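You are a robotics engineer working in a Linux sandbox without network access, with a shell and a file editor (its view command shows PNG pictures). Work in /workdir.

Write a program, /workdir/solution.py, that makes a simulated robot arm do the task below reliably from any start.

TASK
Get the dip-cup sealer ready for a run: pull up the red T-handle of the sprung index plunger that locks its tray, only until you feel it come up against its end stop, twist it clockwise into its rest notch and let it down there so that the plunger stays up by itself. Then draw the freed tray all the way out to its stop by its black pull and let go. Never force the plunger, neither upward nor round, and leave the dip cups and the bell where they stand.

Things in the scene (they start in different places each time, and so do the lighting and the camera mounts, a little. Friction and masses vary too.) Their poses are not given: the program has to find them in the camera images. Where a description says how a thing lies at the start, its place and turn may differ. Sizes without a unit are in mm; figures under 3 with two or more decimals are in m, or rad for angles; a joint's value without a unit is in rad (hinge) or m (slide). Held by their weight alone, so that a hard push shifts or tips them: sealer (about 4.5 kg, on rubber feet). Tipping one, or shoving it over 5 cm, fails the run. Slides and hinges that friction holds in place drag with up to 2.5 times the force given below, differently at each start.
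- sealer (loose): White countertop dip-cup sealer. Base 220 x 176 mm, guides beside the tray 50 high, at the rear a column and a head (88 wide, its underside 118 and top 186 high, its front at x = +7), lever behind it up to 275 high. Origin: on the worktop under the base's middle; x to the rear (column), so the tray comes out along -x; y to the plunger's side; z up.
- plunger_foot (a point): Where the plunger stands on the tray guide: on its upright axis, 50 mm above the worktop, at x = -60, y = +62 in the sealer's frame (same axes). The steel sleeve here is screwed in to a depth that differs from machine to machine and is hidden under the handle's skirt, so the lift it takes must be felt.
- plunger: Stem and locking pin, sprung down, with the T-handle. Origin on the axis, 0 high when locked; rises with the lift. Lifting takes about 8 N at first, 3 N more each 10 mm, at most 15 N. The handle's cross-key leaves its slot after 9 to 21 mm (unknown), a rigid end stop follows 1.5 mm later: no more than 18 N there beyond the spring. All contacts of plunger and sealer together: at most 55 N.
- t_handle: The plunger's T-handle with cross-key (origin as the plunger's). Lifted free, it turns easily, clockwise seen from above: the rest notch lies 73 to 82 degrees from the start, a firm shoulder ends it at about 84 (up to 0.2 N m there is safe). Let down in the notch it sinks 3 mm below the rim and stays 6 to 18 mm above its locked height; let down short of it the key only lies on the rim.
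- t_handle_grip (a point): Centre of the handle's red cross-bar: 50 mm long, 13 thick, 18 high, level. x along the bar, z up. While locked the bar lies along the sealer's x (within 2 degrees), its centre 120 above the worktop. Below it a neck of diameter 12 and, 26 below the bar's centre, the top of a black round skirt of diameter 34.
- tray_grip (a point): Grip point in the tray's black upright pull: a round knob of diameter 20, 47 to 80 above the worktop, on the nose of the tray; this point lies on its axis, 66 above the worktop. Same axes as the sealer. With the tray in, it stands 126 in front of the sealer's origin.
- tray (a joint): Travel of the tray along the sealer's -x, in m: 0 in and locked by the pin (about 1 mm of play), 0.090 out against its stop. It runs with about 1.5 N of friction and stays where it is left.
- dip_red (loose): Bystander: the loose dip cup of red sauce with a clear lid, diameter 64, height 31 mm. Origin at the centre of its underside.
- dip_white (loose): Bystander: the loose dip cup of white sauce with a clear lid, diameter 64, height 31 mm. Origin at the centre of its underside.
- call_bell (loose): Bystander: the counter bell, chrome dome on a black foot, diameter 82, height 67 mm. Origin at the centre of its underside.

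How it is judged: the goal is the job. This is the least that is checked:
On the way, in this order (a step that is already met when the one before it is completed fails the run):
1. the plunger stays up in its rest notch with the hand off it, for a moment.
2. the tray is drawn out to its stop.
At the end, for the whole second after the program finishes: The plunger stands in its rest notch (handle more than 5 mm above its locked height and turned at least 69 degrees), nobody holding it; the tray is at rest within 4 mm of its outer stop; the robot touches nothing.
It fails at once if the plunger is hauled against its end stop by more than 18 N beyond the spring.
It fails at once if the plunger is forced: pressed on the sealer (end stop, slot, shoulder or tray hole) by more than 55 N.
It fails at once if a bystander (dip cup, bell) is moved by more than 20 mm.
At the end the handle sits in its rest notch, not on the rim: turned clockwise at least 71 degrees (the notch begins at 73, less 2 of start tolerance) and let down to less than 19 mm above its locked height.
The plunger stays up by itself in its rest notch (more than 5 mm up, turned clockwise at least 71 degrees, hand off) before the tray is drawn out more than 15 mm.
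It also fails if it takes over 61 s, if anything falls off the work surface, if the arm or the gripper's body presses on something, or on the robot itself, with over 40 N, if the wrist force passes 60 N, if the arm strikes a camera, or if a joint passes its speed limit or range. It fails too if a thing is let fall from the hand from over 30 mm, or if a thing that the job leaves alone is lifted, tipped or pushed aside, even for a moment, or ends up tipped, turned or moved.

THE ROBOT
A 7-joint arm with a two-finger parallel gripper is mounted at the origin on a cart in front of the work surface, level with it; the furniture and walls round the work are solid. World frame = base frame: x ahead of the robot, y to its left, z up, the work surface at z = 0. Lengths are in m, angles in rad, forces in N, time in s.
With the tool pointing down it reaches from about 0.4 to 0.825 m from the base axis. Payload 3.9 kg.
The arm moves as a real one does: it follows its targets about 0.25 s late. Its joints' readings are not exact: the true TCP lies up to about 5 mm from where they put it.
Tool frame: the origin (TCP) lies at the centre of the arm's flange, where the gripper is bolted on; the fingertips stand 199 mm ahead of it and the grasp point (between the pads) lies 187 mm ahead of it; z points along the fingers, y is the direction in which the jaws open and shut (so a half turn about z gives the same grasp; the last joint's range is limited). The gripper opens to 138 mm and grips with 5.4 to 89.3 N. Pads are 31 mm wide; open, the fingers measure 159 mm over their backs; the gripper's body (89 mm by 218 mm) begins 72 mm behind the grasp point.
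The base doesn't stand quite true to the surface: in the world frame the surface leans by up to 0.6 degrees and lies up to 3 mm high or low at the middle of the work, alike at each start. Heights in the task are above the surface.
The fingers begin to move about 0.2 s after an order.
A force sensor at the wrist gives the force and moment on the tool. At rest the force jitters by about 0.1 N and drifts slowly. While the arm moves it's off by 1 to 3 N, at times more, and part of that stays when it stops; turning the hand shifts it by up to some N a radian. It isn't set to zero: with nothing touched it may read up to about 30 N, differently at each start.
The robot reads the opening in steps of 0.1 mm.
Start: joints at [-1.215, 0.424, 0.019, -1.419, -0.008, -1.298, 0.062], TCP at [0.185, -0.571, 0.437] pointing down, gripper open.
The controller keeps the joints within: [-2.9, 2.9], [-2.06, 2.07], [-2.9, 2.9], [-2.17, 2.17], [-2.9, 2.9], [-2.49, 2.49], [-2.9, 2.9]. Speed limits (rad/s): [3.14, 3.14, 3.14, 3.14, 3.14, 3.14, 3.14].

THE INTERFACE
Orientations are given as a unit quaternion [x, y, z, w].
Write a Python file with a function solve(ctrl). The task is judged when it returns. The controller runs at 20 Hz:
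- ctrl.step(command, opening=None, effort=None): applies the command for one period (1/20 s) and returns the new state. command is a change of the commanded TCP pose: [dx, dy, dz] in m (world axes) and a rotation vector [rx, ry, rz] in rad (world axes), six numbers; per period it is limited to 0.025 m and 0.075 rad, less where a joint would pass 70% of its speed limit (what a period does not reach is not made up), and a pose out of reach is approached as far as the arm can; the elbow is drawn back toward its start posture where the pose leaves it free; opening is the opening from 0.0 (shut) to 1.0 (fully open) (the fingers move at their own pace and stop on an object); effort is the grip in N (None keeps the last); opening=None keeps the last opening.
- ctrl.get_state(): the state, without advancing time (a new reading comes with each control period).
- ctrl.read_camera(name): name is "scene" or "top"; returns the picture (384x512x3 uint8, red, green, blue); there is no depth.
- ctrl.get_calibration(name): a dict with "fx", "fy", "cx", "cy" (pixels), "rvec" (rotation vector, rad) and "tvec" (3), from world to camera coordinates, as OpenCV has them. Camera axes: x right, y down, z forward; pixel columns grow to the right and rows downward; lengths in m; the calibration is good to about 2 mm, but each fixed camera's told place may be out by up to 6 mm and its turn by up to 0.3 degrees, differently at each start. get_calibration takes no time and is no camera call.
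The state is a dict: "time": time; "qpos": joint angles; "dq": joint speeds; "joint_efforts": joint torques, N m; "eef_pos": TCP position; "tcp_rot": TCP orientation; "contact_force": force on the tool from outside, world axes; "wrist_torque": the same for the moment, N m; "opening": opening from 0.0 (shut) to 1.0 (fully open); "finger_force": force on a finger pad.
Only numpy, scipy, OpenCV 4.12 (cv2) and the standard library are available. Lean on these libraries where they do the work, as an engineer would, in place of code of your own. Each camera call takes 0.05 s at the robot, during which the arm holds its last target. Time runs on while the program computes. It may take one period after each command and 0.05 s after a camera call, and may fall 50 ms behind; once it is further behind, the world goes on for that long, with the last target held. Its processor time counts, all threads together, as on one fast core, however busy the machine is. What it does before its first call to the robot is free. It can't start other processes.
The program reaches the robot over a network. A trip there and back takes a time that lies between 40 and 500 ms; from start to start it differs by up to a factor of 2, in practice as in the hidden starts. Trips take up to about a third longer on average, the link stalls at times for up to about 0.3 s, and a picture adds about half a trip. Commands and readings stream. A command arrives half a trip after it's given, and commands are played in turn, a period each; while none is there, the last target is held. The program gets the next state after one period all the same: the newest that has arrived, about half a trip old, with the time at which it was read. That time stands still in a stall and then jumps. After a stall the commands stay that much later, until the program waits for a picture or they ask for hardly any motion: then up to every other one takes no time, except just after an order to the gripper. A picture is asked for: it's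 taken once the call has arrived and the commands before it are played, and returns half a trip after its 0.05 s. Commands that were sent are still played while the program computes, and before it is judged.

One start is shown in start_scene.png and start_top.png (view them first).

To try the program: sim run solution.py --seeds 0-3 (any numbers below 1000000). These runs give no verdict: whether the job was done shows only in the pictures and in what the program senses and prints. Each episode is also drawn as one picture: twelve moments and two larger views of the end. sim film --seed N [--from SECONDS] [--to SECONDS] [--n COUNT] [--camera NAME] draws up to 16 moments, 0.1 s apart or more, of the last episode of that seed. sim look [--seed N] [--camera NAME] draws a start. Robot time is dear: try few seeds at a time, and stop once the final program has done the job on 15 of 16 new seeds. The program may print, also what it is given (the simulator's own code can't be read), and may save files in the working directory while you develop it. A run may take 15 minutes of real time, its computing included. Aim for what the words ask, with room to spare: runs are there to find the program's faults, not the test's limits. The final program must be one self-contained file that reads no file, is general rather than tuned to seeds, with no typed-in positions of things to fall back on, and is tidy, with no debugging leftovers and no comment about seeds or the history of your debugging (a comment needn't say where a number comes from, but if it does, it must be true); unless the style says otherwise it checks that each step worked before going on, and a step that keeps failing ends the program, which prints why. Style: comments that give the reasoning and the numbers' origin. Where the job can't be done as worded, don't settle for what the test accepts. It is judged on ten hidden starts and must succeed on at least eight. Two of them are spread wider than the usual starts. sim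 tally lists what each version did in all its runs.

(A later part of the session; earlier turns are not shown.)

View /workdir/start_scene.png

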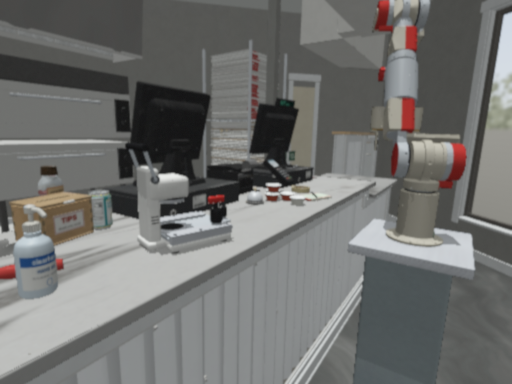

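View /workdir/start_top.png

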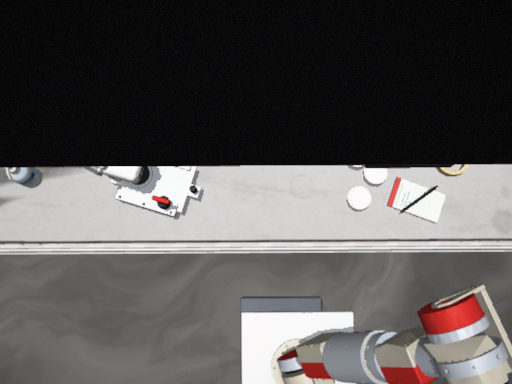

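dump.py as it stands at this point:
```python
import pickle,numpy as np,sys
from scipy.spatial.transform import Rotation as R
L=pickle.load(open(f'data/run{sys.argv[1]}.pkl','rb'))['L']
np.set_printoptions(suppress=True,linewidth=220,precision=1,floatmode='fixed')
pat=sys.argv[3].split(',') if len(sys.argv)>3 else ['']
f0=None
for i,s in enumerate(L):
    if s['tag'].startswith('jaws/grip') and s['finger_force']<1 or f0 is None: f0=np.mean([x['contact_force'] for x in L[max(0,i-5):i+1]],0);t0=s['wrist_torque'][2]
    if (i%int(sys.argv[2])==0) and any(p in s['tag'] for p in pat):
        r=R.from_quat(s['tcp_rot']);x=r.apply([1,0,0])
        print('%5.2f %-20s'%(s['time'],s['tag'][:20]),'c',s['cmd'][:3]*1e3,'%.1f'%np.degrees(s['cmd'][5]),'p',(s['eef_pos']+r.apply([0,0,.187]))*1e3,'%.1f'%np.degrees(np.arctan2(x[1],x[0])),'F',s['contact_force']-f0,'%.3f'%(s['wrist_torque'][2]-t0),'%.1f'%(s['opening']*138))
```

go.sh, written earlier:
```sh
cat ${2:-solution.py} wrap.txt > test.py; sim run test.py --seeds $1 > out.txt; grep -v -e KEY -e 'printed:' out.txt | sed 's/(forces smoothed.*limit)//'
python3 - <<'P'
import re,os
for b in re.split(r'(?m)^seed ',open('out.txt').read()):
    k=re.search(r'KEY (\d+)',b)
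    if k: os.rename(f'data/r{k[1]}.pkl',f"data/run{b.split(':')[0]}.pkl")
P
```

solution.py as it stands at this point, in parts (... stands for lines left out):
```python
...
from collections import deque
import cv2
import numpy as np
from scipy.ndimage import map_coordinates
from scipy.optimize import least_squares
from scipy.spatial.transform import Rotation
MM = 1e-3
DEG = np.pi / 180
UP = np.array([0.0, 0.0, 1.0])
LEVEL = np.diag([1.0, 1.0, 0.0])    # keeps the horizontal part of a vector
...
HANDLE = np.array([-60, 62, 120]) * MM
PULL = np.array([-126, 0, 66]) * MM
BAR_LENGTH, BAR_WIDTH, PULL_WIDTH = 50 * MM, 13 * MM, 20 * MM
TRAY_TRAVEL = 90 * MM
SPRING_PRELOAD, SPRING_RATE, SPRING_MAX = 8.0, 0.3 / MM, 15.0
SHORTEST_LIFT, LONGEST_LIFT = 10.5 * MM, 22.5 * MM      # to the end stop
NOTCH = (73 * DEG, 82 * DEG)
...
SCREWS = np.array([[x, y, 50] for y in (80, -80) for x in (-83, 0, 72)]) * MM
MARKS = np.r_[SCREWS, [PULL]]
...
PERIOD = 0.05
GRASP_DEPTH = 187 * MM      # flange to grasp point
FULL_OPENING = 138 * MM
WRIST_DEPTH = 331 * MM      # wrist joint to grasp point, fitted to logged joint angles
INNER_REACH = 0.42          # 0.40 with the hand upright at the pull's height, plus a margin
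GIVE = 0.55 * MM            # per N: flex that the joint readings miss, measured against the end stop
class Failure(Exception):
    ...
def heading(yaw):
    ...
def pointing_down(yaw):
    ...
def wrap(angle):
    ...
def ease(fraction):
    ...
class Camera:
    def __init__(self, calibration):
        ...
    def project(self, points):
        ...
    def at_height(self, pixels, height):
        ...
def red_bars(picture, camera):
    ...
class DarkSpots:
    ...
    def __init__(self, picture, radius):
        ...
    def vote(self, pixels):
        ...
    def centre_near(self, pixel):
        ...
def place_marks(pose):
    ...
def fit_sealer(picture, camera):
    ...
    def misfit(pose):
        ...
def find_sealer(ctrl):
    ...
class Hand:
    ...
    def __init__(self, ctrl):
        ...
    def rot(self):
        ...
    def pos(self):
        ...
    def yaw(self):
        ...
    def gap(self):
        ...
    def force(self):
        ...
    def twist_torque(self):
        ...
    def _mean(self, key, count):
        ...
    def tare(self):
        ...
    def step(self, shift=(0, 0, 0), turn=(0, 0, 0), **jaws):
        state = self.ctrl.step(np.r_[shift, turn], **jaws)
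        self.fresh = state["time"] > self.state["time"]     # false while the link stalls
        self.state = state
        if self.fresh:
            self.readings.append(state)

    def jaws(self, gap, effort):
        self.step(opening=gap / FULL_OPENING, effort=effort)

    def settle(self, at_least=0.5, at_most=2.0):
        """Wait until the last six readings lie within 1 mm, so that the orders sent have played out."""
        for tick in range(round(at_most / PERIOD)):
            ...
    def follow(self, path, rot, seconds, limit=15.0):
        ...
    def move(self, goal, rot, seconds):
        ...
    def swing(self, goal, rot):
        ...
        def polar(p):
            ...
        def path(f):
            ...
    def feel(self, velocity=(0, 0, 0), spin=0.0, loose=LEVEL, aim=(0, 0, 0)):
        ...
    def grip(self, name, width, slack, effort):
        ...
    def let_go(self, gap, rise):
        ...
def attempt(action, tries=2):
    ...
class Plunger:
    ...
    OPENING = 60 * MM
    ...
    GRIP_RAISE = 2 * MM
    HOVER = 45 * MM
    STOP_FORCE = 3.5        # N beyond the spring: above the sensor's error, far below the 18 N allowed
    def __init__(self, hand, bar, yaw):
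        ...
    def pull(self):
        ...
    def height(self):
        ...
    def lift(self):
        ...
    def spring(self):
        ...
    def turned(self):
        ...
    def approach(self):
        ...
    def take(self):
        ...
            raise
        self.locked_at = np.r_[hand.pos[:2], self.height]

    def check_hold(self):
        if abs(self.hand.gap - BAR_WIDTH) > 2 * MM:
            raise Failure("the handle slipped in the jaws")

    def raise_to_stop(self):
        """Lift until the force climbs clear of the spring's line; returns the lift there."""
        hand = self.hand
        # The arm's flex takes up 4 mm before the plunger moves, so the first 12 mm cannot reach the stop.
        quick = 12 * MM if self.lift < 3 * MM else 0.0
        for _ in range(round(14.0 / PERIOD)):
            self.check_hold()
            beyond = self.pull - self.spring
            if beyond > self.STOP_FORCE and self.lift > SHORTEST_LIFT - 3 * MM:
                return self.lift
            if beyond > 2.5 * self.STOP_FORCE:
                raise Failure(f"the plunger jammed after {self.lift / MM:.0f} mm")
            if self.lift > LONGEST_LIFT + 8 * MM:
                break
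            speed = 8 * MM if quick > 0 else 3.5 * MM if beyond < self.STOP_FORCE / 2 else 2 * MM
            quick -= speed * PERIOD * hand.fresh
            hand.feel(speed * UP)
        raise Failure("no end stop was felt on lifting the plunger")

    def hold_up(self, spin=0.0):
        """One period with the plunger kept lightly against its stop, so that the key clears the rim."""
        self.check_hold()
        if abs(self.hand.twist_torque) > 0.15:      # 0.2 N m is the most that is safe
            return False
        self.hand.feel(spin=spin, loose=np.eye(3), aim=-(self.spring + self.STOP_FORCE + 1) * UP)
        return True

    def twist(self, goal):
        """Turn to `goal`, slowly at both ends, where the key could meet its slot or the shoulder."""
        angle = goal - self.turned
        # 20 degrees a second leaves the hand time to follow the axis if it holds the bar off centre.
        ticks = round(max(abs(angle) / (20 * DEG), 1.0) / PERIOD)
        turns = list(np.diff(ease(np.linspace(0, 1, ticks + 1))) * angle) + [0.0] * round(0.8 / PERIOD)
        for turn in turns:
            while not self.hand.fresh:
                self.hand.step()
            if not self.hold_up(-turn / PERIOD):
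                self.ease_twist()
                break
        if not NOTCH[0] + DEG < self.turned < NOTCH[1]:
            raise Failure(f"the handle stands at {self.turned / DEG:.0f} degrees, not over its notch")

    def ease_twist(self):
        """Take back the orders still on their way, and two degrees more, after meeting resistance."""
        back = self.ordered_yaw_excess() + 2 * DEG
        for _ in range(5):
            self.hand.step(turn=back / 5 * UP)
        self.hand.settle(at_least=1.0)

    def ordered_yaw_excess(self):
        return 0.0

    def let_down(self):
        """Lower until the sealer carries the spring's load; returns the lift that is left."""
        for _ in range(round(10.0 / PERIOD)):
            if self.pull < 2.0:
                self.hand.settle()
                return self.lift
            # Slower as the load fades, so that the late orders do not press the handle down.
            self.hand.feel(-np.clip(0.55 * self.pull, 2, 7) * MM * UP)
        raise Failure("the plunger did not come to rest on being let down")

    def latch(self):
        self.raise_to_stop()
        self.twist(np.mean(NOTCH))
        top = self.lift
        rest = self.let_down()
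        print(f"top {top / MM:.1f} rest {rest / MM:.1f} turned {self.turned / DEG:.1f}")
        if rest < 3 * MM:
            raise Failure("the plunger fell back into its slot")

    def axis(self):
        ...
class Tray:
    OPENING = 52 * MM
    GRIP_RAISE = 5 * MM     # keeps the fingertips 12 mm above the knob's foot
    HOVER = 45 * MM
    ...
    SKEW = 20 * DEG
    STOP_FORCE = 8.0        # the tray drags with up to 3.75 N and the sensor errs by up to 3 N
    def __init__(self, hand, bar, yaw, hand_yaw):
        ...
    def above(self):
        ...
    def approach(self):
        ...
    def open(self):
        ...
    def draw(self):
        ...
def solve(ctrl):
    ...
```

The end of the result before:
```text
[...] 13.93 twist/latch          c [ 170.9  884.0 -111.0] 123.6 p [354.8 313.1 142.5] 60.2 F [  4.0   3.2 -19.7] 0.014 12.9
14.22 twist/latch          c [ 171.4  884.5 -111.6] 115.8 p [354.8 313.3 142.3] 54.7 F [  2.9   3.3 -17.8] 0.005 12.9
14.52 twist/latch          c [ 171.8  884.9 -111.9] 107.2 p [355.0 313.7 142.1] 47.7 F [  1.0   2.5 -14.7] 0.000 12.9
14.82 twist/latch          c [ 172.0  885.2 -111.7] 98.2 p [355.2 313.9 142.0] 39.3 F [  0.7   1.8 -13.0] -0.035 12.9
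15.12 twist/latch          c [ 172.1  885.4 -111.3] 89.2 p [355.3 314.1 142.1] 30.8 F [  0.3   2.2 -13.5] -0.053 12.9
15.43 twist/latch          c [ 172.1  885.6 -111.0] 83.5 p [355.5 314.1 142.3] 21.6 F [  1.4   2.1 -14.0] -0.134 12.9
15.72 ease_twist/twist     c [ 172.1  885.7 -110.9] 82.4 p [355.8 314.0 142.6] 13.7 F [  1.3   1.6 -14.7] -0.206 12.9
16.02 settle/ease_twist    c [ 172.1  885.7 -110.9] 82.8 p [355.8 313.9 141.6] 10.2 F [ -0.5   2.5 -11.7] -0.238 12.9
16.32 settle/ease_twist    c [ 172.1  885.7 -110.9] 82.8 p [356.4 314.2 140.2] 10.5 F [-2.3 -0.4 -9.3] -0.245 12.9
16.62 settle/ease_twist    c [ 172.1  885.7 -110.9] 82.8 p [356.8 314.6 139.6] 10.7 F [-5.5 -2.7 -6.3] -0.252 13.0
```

```bash
cd /workdir; python3 - <<'E'
s=open('solution.py').read()
a=s.index("    def hold_up(");b=s.index("    def let_down(")
s=s[:a]+'''    def twist(self, goal):
        """Turn to `goal`, slowly at both ends, where the key could meet its slot or the shoulder."""
        hand = self.hand
        start = last = self.turned
        free_torque = hand.twist_torque
        # 18 degrees a second leaves the hand time to follow the axis if it holds the bar off centre.
        ticks = round(max(abs(goal - start) / (18 * DEG), 1.0) / PERIOD)
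        # The last second of orders stands still while the arm catches up.
        orders = start + (goal - start) * ease(np.arange(ticks + round(1.0 / PERIOD)) / ticks)
        for ordered, following in zip(orders, orders[1:]):
            hand.wait_for_link()
            self.check_hold()
            # The sensor's zero wanders as the hand turns (measured: up to 0.012 N m a degree),
            # so only a steeper rise is resistance. 0.2 N m of that is the most that is safe.
            drift = 0.02 * abs(self.turned - last) / DEG
            free_torque += np.clip(hand.twist_torque - free_torque, -drift, drift)
            last = self.turned
            if abs(hand.twist_torque - free_torque) > 0.12:
                # Take back the orders still on their way, and two degrees more.
                for _ in range(8):
                    hand.step(turn=(ordered - last + 2 * DEG) / 8 * UP)
                hand.settle(at_least=1.0)
                break
            # Stay lightly against the end stop, so that the key clears the rim.
            hand.feel(spin=(ordered - following) / PERIOD, loose=np.eye(3),
                      aim=-(self.spring + self.STOP_FORCE) * UP)
        if not NOTCH[0] + DEG < self.turned < NOTCH[1]:
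            raise Failure(f"the handle stands at {self.turned / DEG:.0f} degrees, not over its notch")

'''+s[b:]
s=s.replace('''    def jaws(self''','''    def wait_for_link(self):
        while not self.fresh:
            self.step()

    def jaws(self''')
open('solution.py','w').write(s)
E
bash go.sh 5; python3 dump.py 5 6 | tail -n +42
```

```text
seed 5: ran (46.24 s)
  peaks : {'wrist_N': 21.0, 'joint_speed': 0.38}
    top 13.1 rest 10.5 turned 77.6
    cam [0.3533033  0.30776706 0.12      ] 65.67010164602847 axis [0.00184487 0.00582081 0.        ]
    drawn 86.7
    The plunger rests in its notch and the tray is out.
    END 39.7
seed 5 drawn, picture: /workdir/pics/film_17_5.png
1 run
12.97 twist/latch          c [ 169.3  882.4 -110.5] 136.6 p [353.2 311.7 139.6] 65.6 F [  3.6   3.2 -16.8] 0.015 12.9
13.28 twist/latch          c [ 169.8  882.9 -110.9] 133.6 p [353.8 312.6 140.4] 65.2 F [  3.9   4.4 -18.1] 0.024 12.9
13.57 twist/latch          c [ 170.3  883.5 -111.4] 128.9 p [354.2 313.5 141.6] 63.1 F [  2.8   4.0 -16.1] 0.017 12.9
13.88 twist/latch          c [ 170.8  884.0 -111.9] 123.0 p [354.6 313.5 142.1] 59.1 F [  3.0   2.8 -17.9] 0.024 12.9
14.18 twist/latch          c [ 171.2  884.5 -112.2] 116.0 p [354.7 313.7 141.8] 53.9 F [  1.2   3.3 -14.5] -0.000 12.9
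14.47 twist/latch          c [ 171.4  884.8 -112.2] 108.3 p [354.8 313.8 141.5] 47.3 F [  1.0   2.0 -13.3] 0.004 12.9
14.78 twist/latch          c [ 171.5  885.1 -111.9] 100.3 p [354.9 313.9 141.4] 40.0 F [  0.7   1.9 -12.8] -0.016 12.9
15.07 twist/latch          c [ 171.6  885.4 -111.7] 92.2 p [355.0 314.0 141.5] 32.2 F [  0.8   2.8 -13.1] -0.071 12.9
15.26 wait_for_link/twist  c [ 171.7  885.6 -111.5] 85.7 p [355.0 314.1 141.7] 27.3 F [ -0.1   2.4 -13.5] -0.111 12.9
15.68 twist/latch          c [ 171.7  885.8 -111.4] 79.5 p [355.3 314.0 141.9] 16.5 F [  1.1   1.0 -13.7] -0.176 12.9
15.97 twist/latch          c [ 171.8  886.0 -111.2] 72.8 p [355.4 313.8 141.1] 10.7 F [  0.2   1.0 -11.9] -0.223 12.9
16.27 twist/latch          c [ 171.9  886.1 -110.8] 67.3 p [355.5 313.9 141.2] 4.0 F [  1.2   1.4 -12.6] -0.318 12.9
16.56 twist/latch          c [ 172.0  886.3 -110.6] 63.1 p [355.5 314.0 141.3] -1.8 F [  1.5   1.5 -13.6] -0.385 12.9
16.88 twist/latch          c [ 172.1  886.5 -110.3] 60.7 p [355.5 314.1 140.5] -7.0 F [ -0.9   0.8 -11.0] -0.417 12.9
17.18 twist/latch          c [ 171.9  886.6 -109.6] 60.2 p [355.7 314.3 139.8] -10.4 F [-2.7  0.2 -9.2] -0.474 12.9
17.48 twist/latch          c [ 171.4  886.6 -108.7] 60.2 p [356.1 315.0 139.2] -11.7 F [-4.6 -0.4 -9.0] -0.494 12.9
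17.77 twist/latch          c [ 170.6  886.5 -107.7] 60.2 p [356.9 315.9 139.1] -11.8 F [ -4.7  -0.3 -11.0] -0.479 13.0
18.07 let_down/latch       c [ 169.9  886.5 -107.4] 60.2 p [357.5 317.1 142.4] -11.8 F [ -4.9  -1.3 -11.0] -0.529 13.2
18.37 let_down/latch       c [ 169.2  886.3 -109.4] 60.2 p [357.4 317.0 143.4] -11.8 F [ -3.8  -0.6 -13.8] -0.516 13.2
18.68 let_down/latch       c [ 168.9  886.3 -111.5] 60.2 p [356.4 316.7 142.5] -11.8 F [ -1.5   1.4 -12.8] -0.481 13.2
18.98 let_down/latch       c [ 168.8  886.4 -113.4] 60.2 p [355.4 316.0 140.7] -11.8 F [-1.2  0.9 -9.2] -0.491 13.2
19.27 let_down/latch       c [ 168.7  886.5 -114.9] 60.2 p [355.1 315.7 139.0] -11.8 F [-0.5  0.7 -8.5] -0.499 13.0
19.57 let_down/latch       c [ 168.7  886.5 -116.3] 60.2 p [354.9 315.7 137.6] -11.8 F [ 0.4  0.1 -8.3] -0.509 13.0
19.88 let_down/latch       c [ 168.7  886.5 -117.6] 60.2 p [354.8 315.5 135.8] -11.9 F [ 0.1  0.2 -7.8] -0.508 13.0
20.18 let_down/latch       c [ 168.7  886.5 -118.7] 60.2 p [354.7 314.5 133.7] -12.0 F [-1.6 -1.4 -3.5] -0.540 13.0
20.47 settle/let_down      c [ 168.5  886.3 -119.1] 60.2 p [354.6 314.0 132.4] -12.0 F [-3.5 -2.9  0.4] -0.541 13.0
20.77 settle/let_down      c [ 168.5  886.3 -119.1] 60.2 p [354.5 313.8 131.6] -11.9 F [-4.1 -4.4  3.2] -0.564 12.9
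21.07 let_go/main          c [ 168.5  886.3 -119.1] 60.2 p [354.5 313.7 131.3] -11.9 F [-4.5 -4.9  4.2] -0.573 12.9
21.38 let_go/main          c [ 168.5  886.3 -119.1] 60.2 p [355.0 316.1 131.0] -12.2 F [-0.6  0.2  0.3] -0.582 19.1
21.68 follow/move          c [ 168.5  886.3 -116.7] 60.2 p [353.1 319.7 130.9] -11.6 F [0.0 0.6 0.7] -0.571 40.0
21.97 follow/move          c [ 168.4  886.3 -102.1] 60.2 p [353.5 315.9 130.5] -11.8 F [-0.2  0.8 -0.1] -0.569 40.0
22.27 follow/move          c [168.4 886.2 -85.3] 60.2 p [350.6 312.0 138.3] -11.8 F [-0.9  1.0  0.2] -0.566 40.0
22.57 settle/move          c [168.3 886.1 -79.1] 60.2 p [353.4 315.0 157.3] -11.8 F [-0.3  0.1  0.2] -0.535 40.0
22.86 settle/move          c [168.3 886.1 -79.1] 60.2 p [353.7 315.3 168.6] -11.8 F [-0.4  0.9 -0.1] -0.576 40.0
23.18 settle/move          c [168.3 886.1 -79.1] 60.2 p [353.7 315.3 170.8] -11.8 F [-0.6  0.6 -0.2] -0.555 40.0
23.48 follow/approach      c [168.6 885.9 -79.1] 61.1 p [353.8 315.4 171.1] -11.8 F [-0.6  0.7  0.0] -0.553 40.0
23.77 follow/approach      c [172.2 881.8 -79.1] 67.9 p [353.9 315.6 171.3] -11.6 F [-0.7  0.6 -0.3] -0.563 49.8
24.07 follow/approach      c [182.7 865.6 -79.2] 79.8 p [355.3 313.5 171.5] -7.2 F [-1.0  0.4 -0.1] -0.492 52.0
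24.38 follow/approach      c [200.2 837.1 -79.4] 95.0 p [360.5 304.6 172.2] 2.5 F [-1.1  0.5 -0.2] -0.375 52.0
24.68 follow/approach      c [218.0 810.2 -80.4] 111.6 p [373.4 283.7 173.1] 16.2 F [ 0.9  1.6 -0.7] -0.217 52.0
24.98 follow/approach      c [226.7 803.7 -99.4] 128.0 p [385.1 253.0 172.9] 32.4 F [ 0.0 -0.4  1.4] -0.036 52.0
25.27 follow/approach      c [ 229.8  807.2 -123.4] 142.3 p [393.9 234.5 165.9] 48.8 F [-0.1 -0.9  0.4] 0.077 52.0
25.57 follow/approach      c [ 231.5  810.2 -135.1] 152.7 p [399.1 231.2 145.9] 63.5 F [0.9 0.8 0.1] 0.115 52.0
25.88 follow/approach      c [ 232.1  811.7 -136.8] 157.4 p [399.2 231.1 128.4] 76.1 F [0.5 0.0 0.4] 0.146 52.0
26.18 settle/approach      c [ 232.1  811.7 -136.8] 157.5 p [399.1 231.2 122.5] 83.5 F [ 0.3 -0.2  1.1] 0.139 52.0
26.48 settle/approach      c [ 232.1  811.7 -136.8] 157.5 p [392.3 232.7 117.0] 86.0 F [ 0.5  0.0 -0.4] 0.137 52.0
26.77 settle/approach      c [ 232.1  811.7 -136.8] 157.5 p [390.2 231.6 115.5] 86.2 F [0.2 0.1 0.2] 0.130 52.0
27.07 settle/approach      c [ 232.1  811.7 -136.8] 157.5 p [389.6 229.8 114.9] 86.0 F [ 0.9 -0.2  0.1] 0.141 52.0
27.38 follow/move          c [ 231.8  811.6 -139.2] 157.5 p [388.7 229.0 114.4] 86.0 F [ 0.4 -0.0 -0.0] 0.143 52.0
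27.68 follow/move          c [ 230.6  811.2 -149.5] 157.5 p [389.6 229.7 114.6] 86.0 F [ 0.5 -0.3  0.5] 0.142 52.0
27.98 follow/move          c [ 228.9  810.6 -163.3] 157.5 p [392.6 231.9 110.5] 85.9 F [0.8 0.4 0.7] 0.142 52.0
28.27 follow/move          c [ 227.4  810.1 -175.3] 157.5 p [389.9 230.6  98.0] 85.9 F [ 0.4  0.6 -0.1] 0.123 52.0
28.57 follow/move          c [ 226.8  809.8 -180.5] 157.5 p [387.5 229.5  84.3] 85.9 F [-0.2  0.4  0.3] 0.117 52.0
28.88 settle/move          c [ 226.8  809.8 -180.5] 157.5 p [386.3 229.1  74.7] 85.9 F [ 0.3 -0.2  0.1] 0.144 52.0
29.18 settle/move          c [ 226.8  809.8 -180.5] 157.5 p [386.0 229.0  72.2] 85.9 F [ 0.1 -0.4  0.0] 0.129 52.0
29.48 grip/open            c [ 226.8  809.8 -180.5] 157.5 p [385.6 228.7  71.8] 85.9 F [-0.1 -0.1  0.2] 0.017 52.0
29.77 grip/open            c [ 226.8  809.8 -180.5] 157.5 p [385.2 228.4  71.5] 85.9 F [-0.5 -0.1  0.1] 0.014 46.1
30.06 grip/open            c [ 226.8  809.8 -180.5] 157.5 p [385.7 228.4  71.3] 85.8 F [ 1.9  0.4 -1.2] 0.043 20.5
30.37 grip/open            c [ 227.0  809.9 -180.5] 157.5 p [385.8 228.4  71.2] 85.8 F [ 3.0  1.1 -0.7] 0.038 19.9
30.68 draw/open            c [ 227.1  809.3 -180.5] 157.5 p [385.7 228.6  71.6] 85.8 F [ 2.3  0.6 -1.1] 0.032 19.9
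30.98 draw/open            c [ 226.6  807.9 -180.6] 157.5 p [385.8 228.6  71.7] 85.8 F [ 1.7  0.3 -1.1] 0.028 19.9
31.27 draw/open            c [ 226.1  806.5 -180.7] 157.5 p [385.9 228.6  71.8] 85.9 F [ 1.6  1.4 -1.5] -0.046 19.9
31.57 draw/open            c [ 225.5  805.1 -180.9] 157.5 p [386.0 228.0  71.8] 85.9 F [-0.0  2.6 -2.1] -0.104 19.9
31.88 draw/open            c [ 224.7  803.8 -181.1] 157.5 p [385.2 226.2  71.2] 86.0 F [-1.6  3.6  0.4] -0.126 19.9
32.17 draw/open            c [ 223.3  801.8 -180.6] 157.5 p [384.2 223.9  71.0] 85.9 F [-2.5  3.9  5.0] -0.133 19.9
32.48 draw/open            c [ 219.8  795.4 -179.9] 157.5 p [383.5 222.3  71.1] 85.9 F [-1.8  3.8  2.7] -0.122 19.9
32.77 draw/open            c [ 215.8  787.3 -179.7] 157.5 p [381.7 218.3  71.5] 85.9 F [ 1.2  2.6 -2.9] -0.066 19.9
33.08 draw/open            c [ 212.2  779.1 -180.0] 157.5 p [378.2 211.2  72.6] 85.9 F [ 3.1  1.6 -2.7] -0.065 19.9
33.38 draw/open            c [ 208.8  770.8 -180.4] 157.5 p [374.4 202.9  72.6] 85.9 F [ 3.4  1.1 -2.0] -0.058 19.9
33.66 draw/open            c [ 205.4  762.4 -180.7] 157.5 p [370.9 194.6  72.3] 85.8 F [ 4.1  0.7 -2.7] -0.005 19.9
33.94 draw/open            c [ 202.2  754.0 -181.0] 157.5 p [367.5 186.9  72.0] 85.8 F [ 4.1  1.0 -2.1] -0.012 19.9
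34.27 draw/open            c [ 199.4  747.0 -181.2] 157.5 p [363.6 178.0  71.6] 85.9 F [ 4.4  1.7 -2.5] -0.011 19.9
34.58 draw/open            c [ 196.1  738.8 -181.5] 157.5 p [360.2 169.9  71.5] 85.9 F [ 4.3  1.7 -1.2] -0.009 19.9
34.87 draw/open            c [ 194.1  733.4 -181.5] 157.5 p [356.8 161.9  71.3] 85.9 F [3.4 1.5 1.7] -0.021 19.9
35.17 draw/open            c [ 193.1  730.5 -181.2] 157.5 p [354.1 155.4  71.2] 86.0 F [3.7 1.7 3.5] -0.034 19.9
35.48 draw/open            c [ 192.7  728.8 -180.7] 157.5 p [352.4 151.6  71.1] 86.0 F [3.6 1.8 4.4] -0.053 19.9
35.77 draw/open            c [ 192.5  727.6 -180.0] 157.5 p [351.5 149.5  71.2] 86.0 F [2.6 2.1 2.9] -0.063 19.9
36.08 draw/open            c [ 192.2  726.4 -179.8] 157.5 p [350.9 147.7  71.5] 85.9 F [ 1.5  2.9 -0.2] -0.090 19.9
36.38 draw/open            c [ 191.6  725.4 -179.8] 157.5 p [350.8 146.5  71.9] 85.9 F [ 0.6  3.0 -2.3] -0.117 19.9
36.67 draw/open            c [ 191.1  724.3 -180.1] 157.5 p [350.6 145.7  72.4] 85.8 F [ 0.2  3.8 -2.8] -0.126 19.9
36.98 draw/open            c [ 190.4  723.3 -180.4] 157.5 p [350.6 145.7  72.5] 85.9 F [ 1.5  6.4 -3.7] -0.219 19.9
37.19 draw/open            c [ 189.8  722.3 -181.0] 157.5 p [350.6 145.6  72.4] 85.9 F [ 2.0  7.6 -4.1] -0.244 19.9
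37.58 let_go/open          c [ 189.8  722.3 -181.0] 157.5 p [350.5 145.4  72.0] 86.0 F [ 2.7  8.9 -4.5] -0.295 19.9
37.87 let_go/open          c [ 189.8  722.3 -181.0] 157.5 p [348.7 141.5  71.8] 86.7 F [-0.3  0.3 -1.2] 0.139 26.0
38.17 follow/move          c [ 190.2  722.4 -178.2] 157.5 p [349.1 136.9  71.6] 85.6 F [-0.6 -0.1 -0.3] -0.000 51.9
38.46 follow/move          c [ 192.5  723.3 -162.0] 157.5 p [349.0 138.9  71.7] 85.8 F [ 0.5 -0.8 -0.4] 0.050 52.0
38.77 follow/move          c [ 195.2  724.4 -143.4] 157.5 p [348.6 140.7  82.4] 85.8 F [ 0.2 -0.5  0.1] 0.033 52.0
39.08 settle/move          c [ 196.2  724.8 -136.5] 157.5 p [352.7 143.4 101.2] 85.9 F [ 0.2 -0.4  0.5] 0.013 52.0
39.38 settle/move          c [ 196.2  724.8 -136.5] 157.5 p [354.8 144.1 113.4] 85.9 F [0.0 0.2 0.4] 0.010 52.0
39.67 settle/move          c [ 196.2  724.8 -136.5] 157.5 p [355.1 144.2 115.5] 85.9 F [-0.1  0.2 -0.0] 0.018 52.0
```

```bash
cd /workdir; cat > check.py <<'E'
# after-the-run measurement from the wrapper's pictures
import pickle,sys,cv2,numpy as np
from solution import *
rows=[]
for sd in sys.argv[1:]:
    d=pickle.load(open(f'data/run{sd}.pkl','rb'));T=Camera(d['cal']['top']);S=Camera(d['cal']['scene'])
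    b,a=[d[k]['top'].astype(np.float32) for k in('before','after')]
    bar,yaw=fit_sealer(b,T);Rz=heading(yaw)
    c,dr=min(red_bars(a,T),key=lambda x:np.linalg.norm(x[0]-bar[:2]))
    M=place_marks([bar[0],bar[1],yaw]);fb,fa=DarkSpots(b,2),DarkSpots(a,2)
    mv=[(fa.centre_near(p),fb.centre_near(p)) for p in T.project(M[:6])];mv=[np.linalg.norm(x-y)*2.8 for x,y in mv if x is not None and y is not None]
    ka=DarkSpots(a,6);pts=M[6]+np.outer(np.arange(0,.11,.001),Rz.apply([-1,0,0]));px=T.project(pts)
    dark=map_coordinates(cv2.GaussianBlur(ka.depth,(0,0),2),px[:,::-1].T,order=1);u=ka.centre_near(px[dark.argmax()])
    tr=np.nan if u is None else (T.at_height(u[None],.066)[0]-M[6])@Rz.apply([-1,0,0])
    print(sd,'turned %.1f'%((yaw-dr)/DEG%180),'tray %.1f'%(tr*1e3),'screws moved',np.round(mv,1))
    x,y=T.project(bar).astype(int);t=[cv2.resize(d[k]['top'][y-40:y+25,x-40:x+70],None,fx=3,fy=3,interpolation=cv2.INTER_CUBIC) for k in('before','after')]
    x,y=S.project(bar).astype(int);t+=[cv2.resize(d[k]['scene'][y-14:y+25,x-25:x+35],None,fx=5,fy=5,interpolation=cv2.INTER_CUBIC) for k in('before','after')]
    r=np.hstack(t);cv2.putText(r,sd,(5,20),0,.7,(0,255,0),2);rows.append(r)
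cv2.imwrite('pics/check.png',np.vstack(rows)[:,:,::-1])
E
python3 check.py 5; sim film --seed 5 --from 16 --to 39 --n 16 --camera scene
```

View /workdir/pics/check.png

View /workdir/pics/film_17_5.png

```text
5 turned 78.5 tray 88.8 screws moved [1.4 0.6 1.8 1.3 0.7 0.2]
picture: /workdir/pics/part_0_5.png
```

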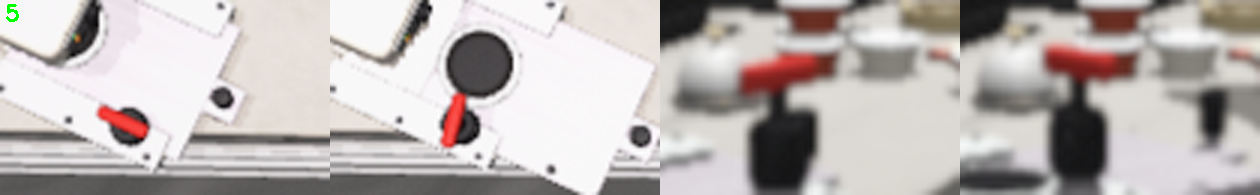

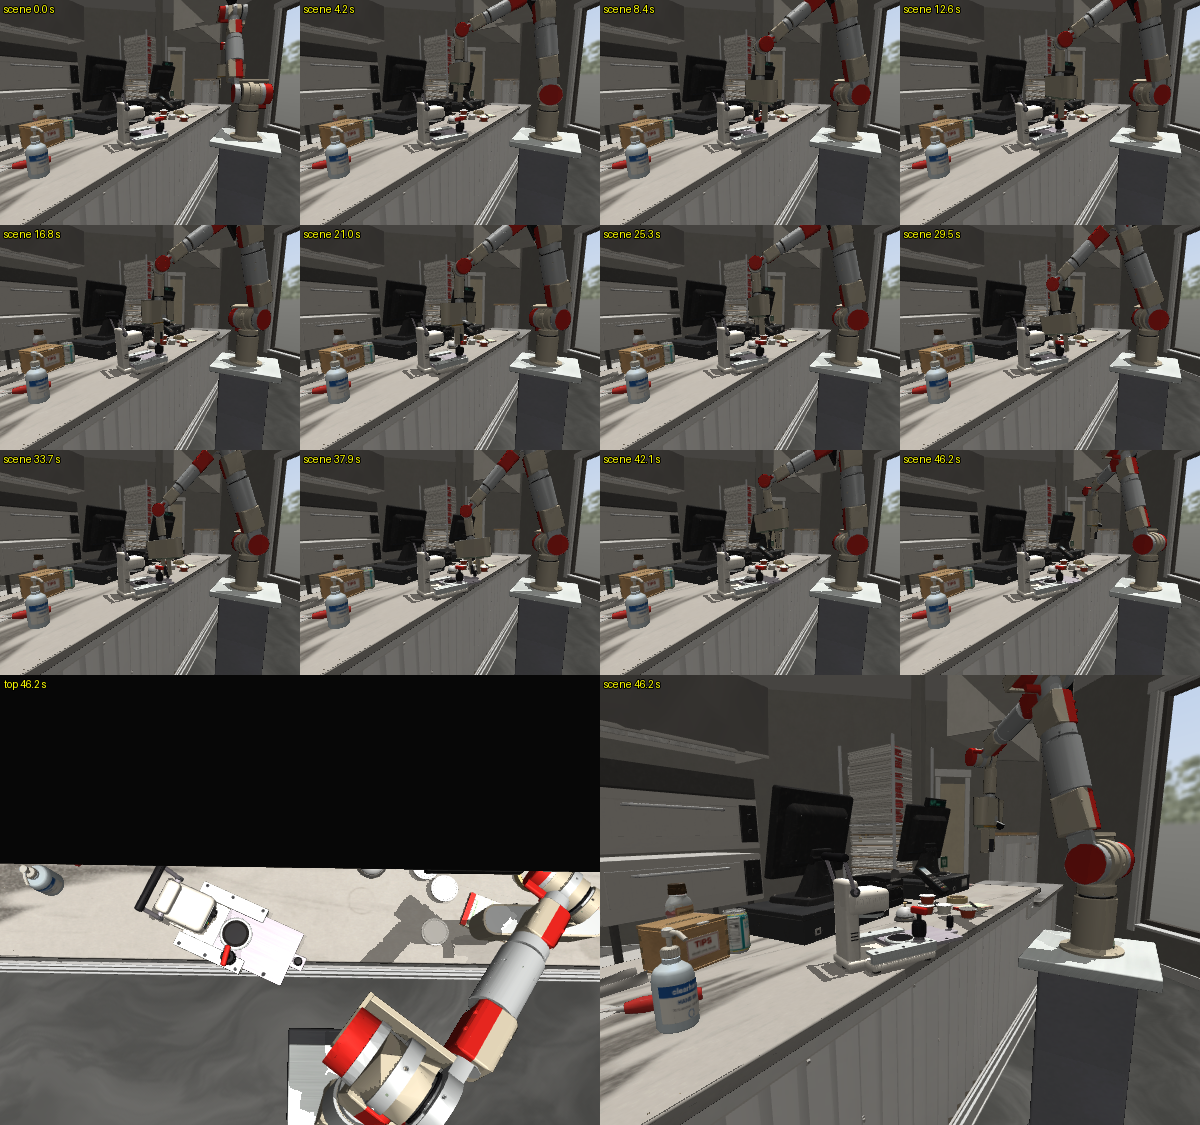

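```bash
cd /workdir; python3 - <<'E'
s=open('solution.py').read()
a=s.index("    def raise_to_stop(");b=s.index("    def twist(")
s=s[:a]+'''    def raise_to_stop(self):
        """Lift until the force climbs clear of the spring's line and stays there for 0.4 s."""
        hand = self.hand
        # Taking up the preload uses over 4 mm of orders, so the first 12 mm cannot reach the stop.
        quick = 12 * MM if self.lift < 3 * MM else 0.0
        felt = 0
        for _ in range(round(14.0 / PERIOD)):
            hand.wait_for_link()
            self.check_hold()
            beyond = self.pull - self.spring
            high_enough = self.lift > SHORTEST_LIFT - 5 * MM
            felt = felt + 1 if high_enough and beyond > self.STOP_FORCE - (1.0 if felt else 0.0) else 0
            if felt * PERIOD >= 0.4:
                return
            if beyond > 2.5 * self.STOP_FORCE and not high_enough:
                raise Failure(f"the plunger jammed after {self.lift / MM:.0f} mm")
            if self.lift > LONGEST_LIFT + 8 * MM:
                break
            if felt:
                speed = 0.0
            elif beyond > self.STOP_FORCE / 2:
                speed = 1.5 * MM
            else:
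                speed = 8 * MM if quick > 0 else 3.5 * MM
            quick -= speed * PERIOD
            hand.feel(speed * UP)
        raise Failure("no end stop was felt on lifting the plunger")

'''+s[b:]
s=s.replace('''        self.twist(np.mean(NOTCH))
        top = self.lift
''','''        top = self.lift
        self.twist(np.mean(NOTCH))
''')
open('solution.py','w').write(s)
E
cat > plot.py <<'E'
import pickle,sys,cv2,numpy as np
from scipy.spatial.transform import Rotation as R
T=[]
for sd in sys.argv[1:]:
    L=pickle.load(open(f'data/run{sd}.pkl','rb'))['L'];im=np.full((300,750,3),255,np.uint8)
    P=lambda s:s['eef_pos']+R.from_quat(s['tcp_rot']).apply([0,0,.187])
    i0=[i for i,s in enumerate(L) if s['tag'].startswith('jaws/grip')][0];f0=np.mean([x['contact_force'] for x in L[i0-5:i0+1]],0);p0=P(L[i0])
    for v in range(-5,36,5): cv2.line(im,(50+v*9,0),(50+v*9,299),(225,)*3 if v else (120,)*3); cv2.line(im,(0,250-v*10),(749,250-v*10),(225,)*3 if v else (120,)*3)
    cv2.line(im,(50,170),(50+int(22.5*9),250-147),(0,200,200))
    col={'rais':(255,0,0),'twis':(0,160,0),'let_':(0,0,255)};last=None;t0=L[i0]['time']
    for s in L[i0:]:
        if 'let_go' in s['tag']:break
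        k=[c for c in col if c in s['tag']];c=col[k[0]] if k else (0,0,0);F=s['contact_force']-f0
        q=(int(50+(P(s)-p0)[2]*9e3),int(250+F[2]*10));x=int(380+(s['time']-t0)*18);q2=(x,q[1]);q3=(x,int(250-np.hypot(*F[:2])*10))
        if last: cv2.line(im,last[0],q,c);cv2.line(im,last[1],q2,c);cv2.line(im,last[2],q3,(150,150,150))
        last=q,q2,q3
    cv2.putText(im,sd,(5,20),0,.7,(0,0,0),2);T.append(im)
if len(T)%2:T.append(T[0]*0)
cv2.imwrite('pics/plot.png',np.vstack([np.hstack(T[i:i+2]) for i in range(0,len(T),2)]))
E
bash go.sh 0-3; python3 check.py 0 1 2 3; python3 plot.py 0 1 2 3 5
```

View /workdir/pics/check.png

View /workdir/pics/plot.png

```text
seed 0: ran (55.18 s)
  peaks : {'wrist_N': 26.03, 'joint_speed': 0.35}
    top 19.4 rest 23.9 turned 77.5
    cam [0.44260194 0.3433136  0.12      ] 60.04017981743222 axis [-0.00044045  0.01033864  0.        ]
    drawn 86.4
    The plunger rests in its notch and the tray is out.
    END 48.1
seed 1: ran (48.83 s)
  peaks : {'wrist_N': 27.79, 'joint_speed': 0.35}
    top 14.4 rest 13.8 turned 77.9
    cam [0.41656035 0.31725582 0.12      ] 78.96326717270395 axis [ 0.00303612 -0.00111388  0.        ]
    drawn 85.7
    The plunger rests in its notch and the tray is out.
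    END 41.6
seed 2: ran (54.24 s)
  peaks : {'wrist_N': 27.28, 'joint_speed': 0.35}
    top 15.8 rest 18.9 turned 77.5
    cam [0.46037183 0.27434299 0.12      ] 61.829434009901114 axis [-0.00167029  0.00787514  0.        ]
    drawn 85.3
    The plunger rests in its notch and the tray is out.
    END 47.5
seed 3: ran (46.6 s)
  peaks : {'wrist_N': 18.97, 'joint_speed': 0.38}
    top 8.3 rest 10.5 turned 77.8
    cam [0.40746353 0.15282667 0.12      ] 71.91693973368317 axis [0.00118099 0.00665326 0.        ]
    drawn 86.1
    The plunger rests in its notch and the tray is out.
    END 39.6
seed 0 drawn, picture: /workdir/pics/film_21_0.png
seed 1 drawn, picture: /workdir/pics/film_21_1.png
seed 2 drawn, picture: /workdir/pics/film_21_2.png
seed 3 drawn, picture: /workdir/pics/film_21_3.png
4 run
0 turned 76.8 tray 92.7 screws moved [0.1 0.4]
1 turned 78.0 tray 89.5 screws moved [0.9 0.8 0.4]
2 turned 76.1 tray 89.4 screws moved [1.2 0.2 0.2]
3 turned 79.8 tray 91.6 screws moved [5.2 4.4 4.6]
```

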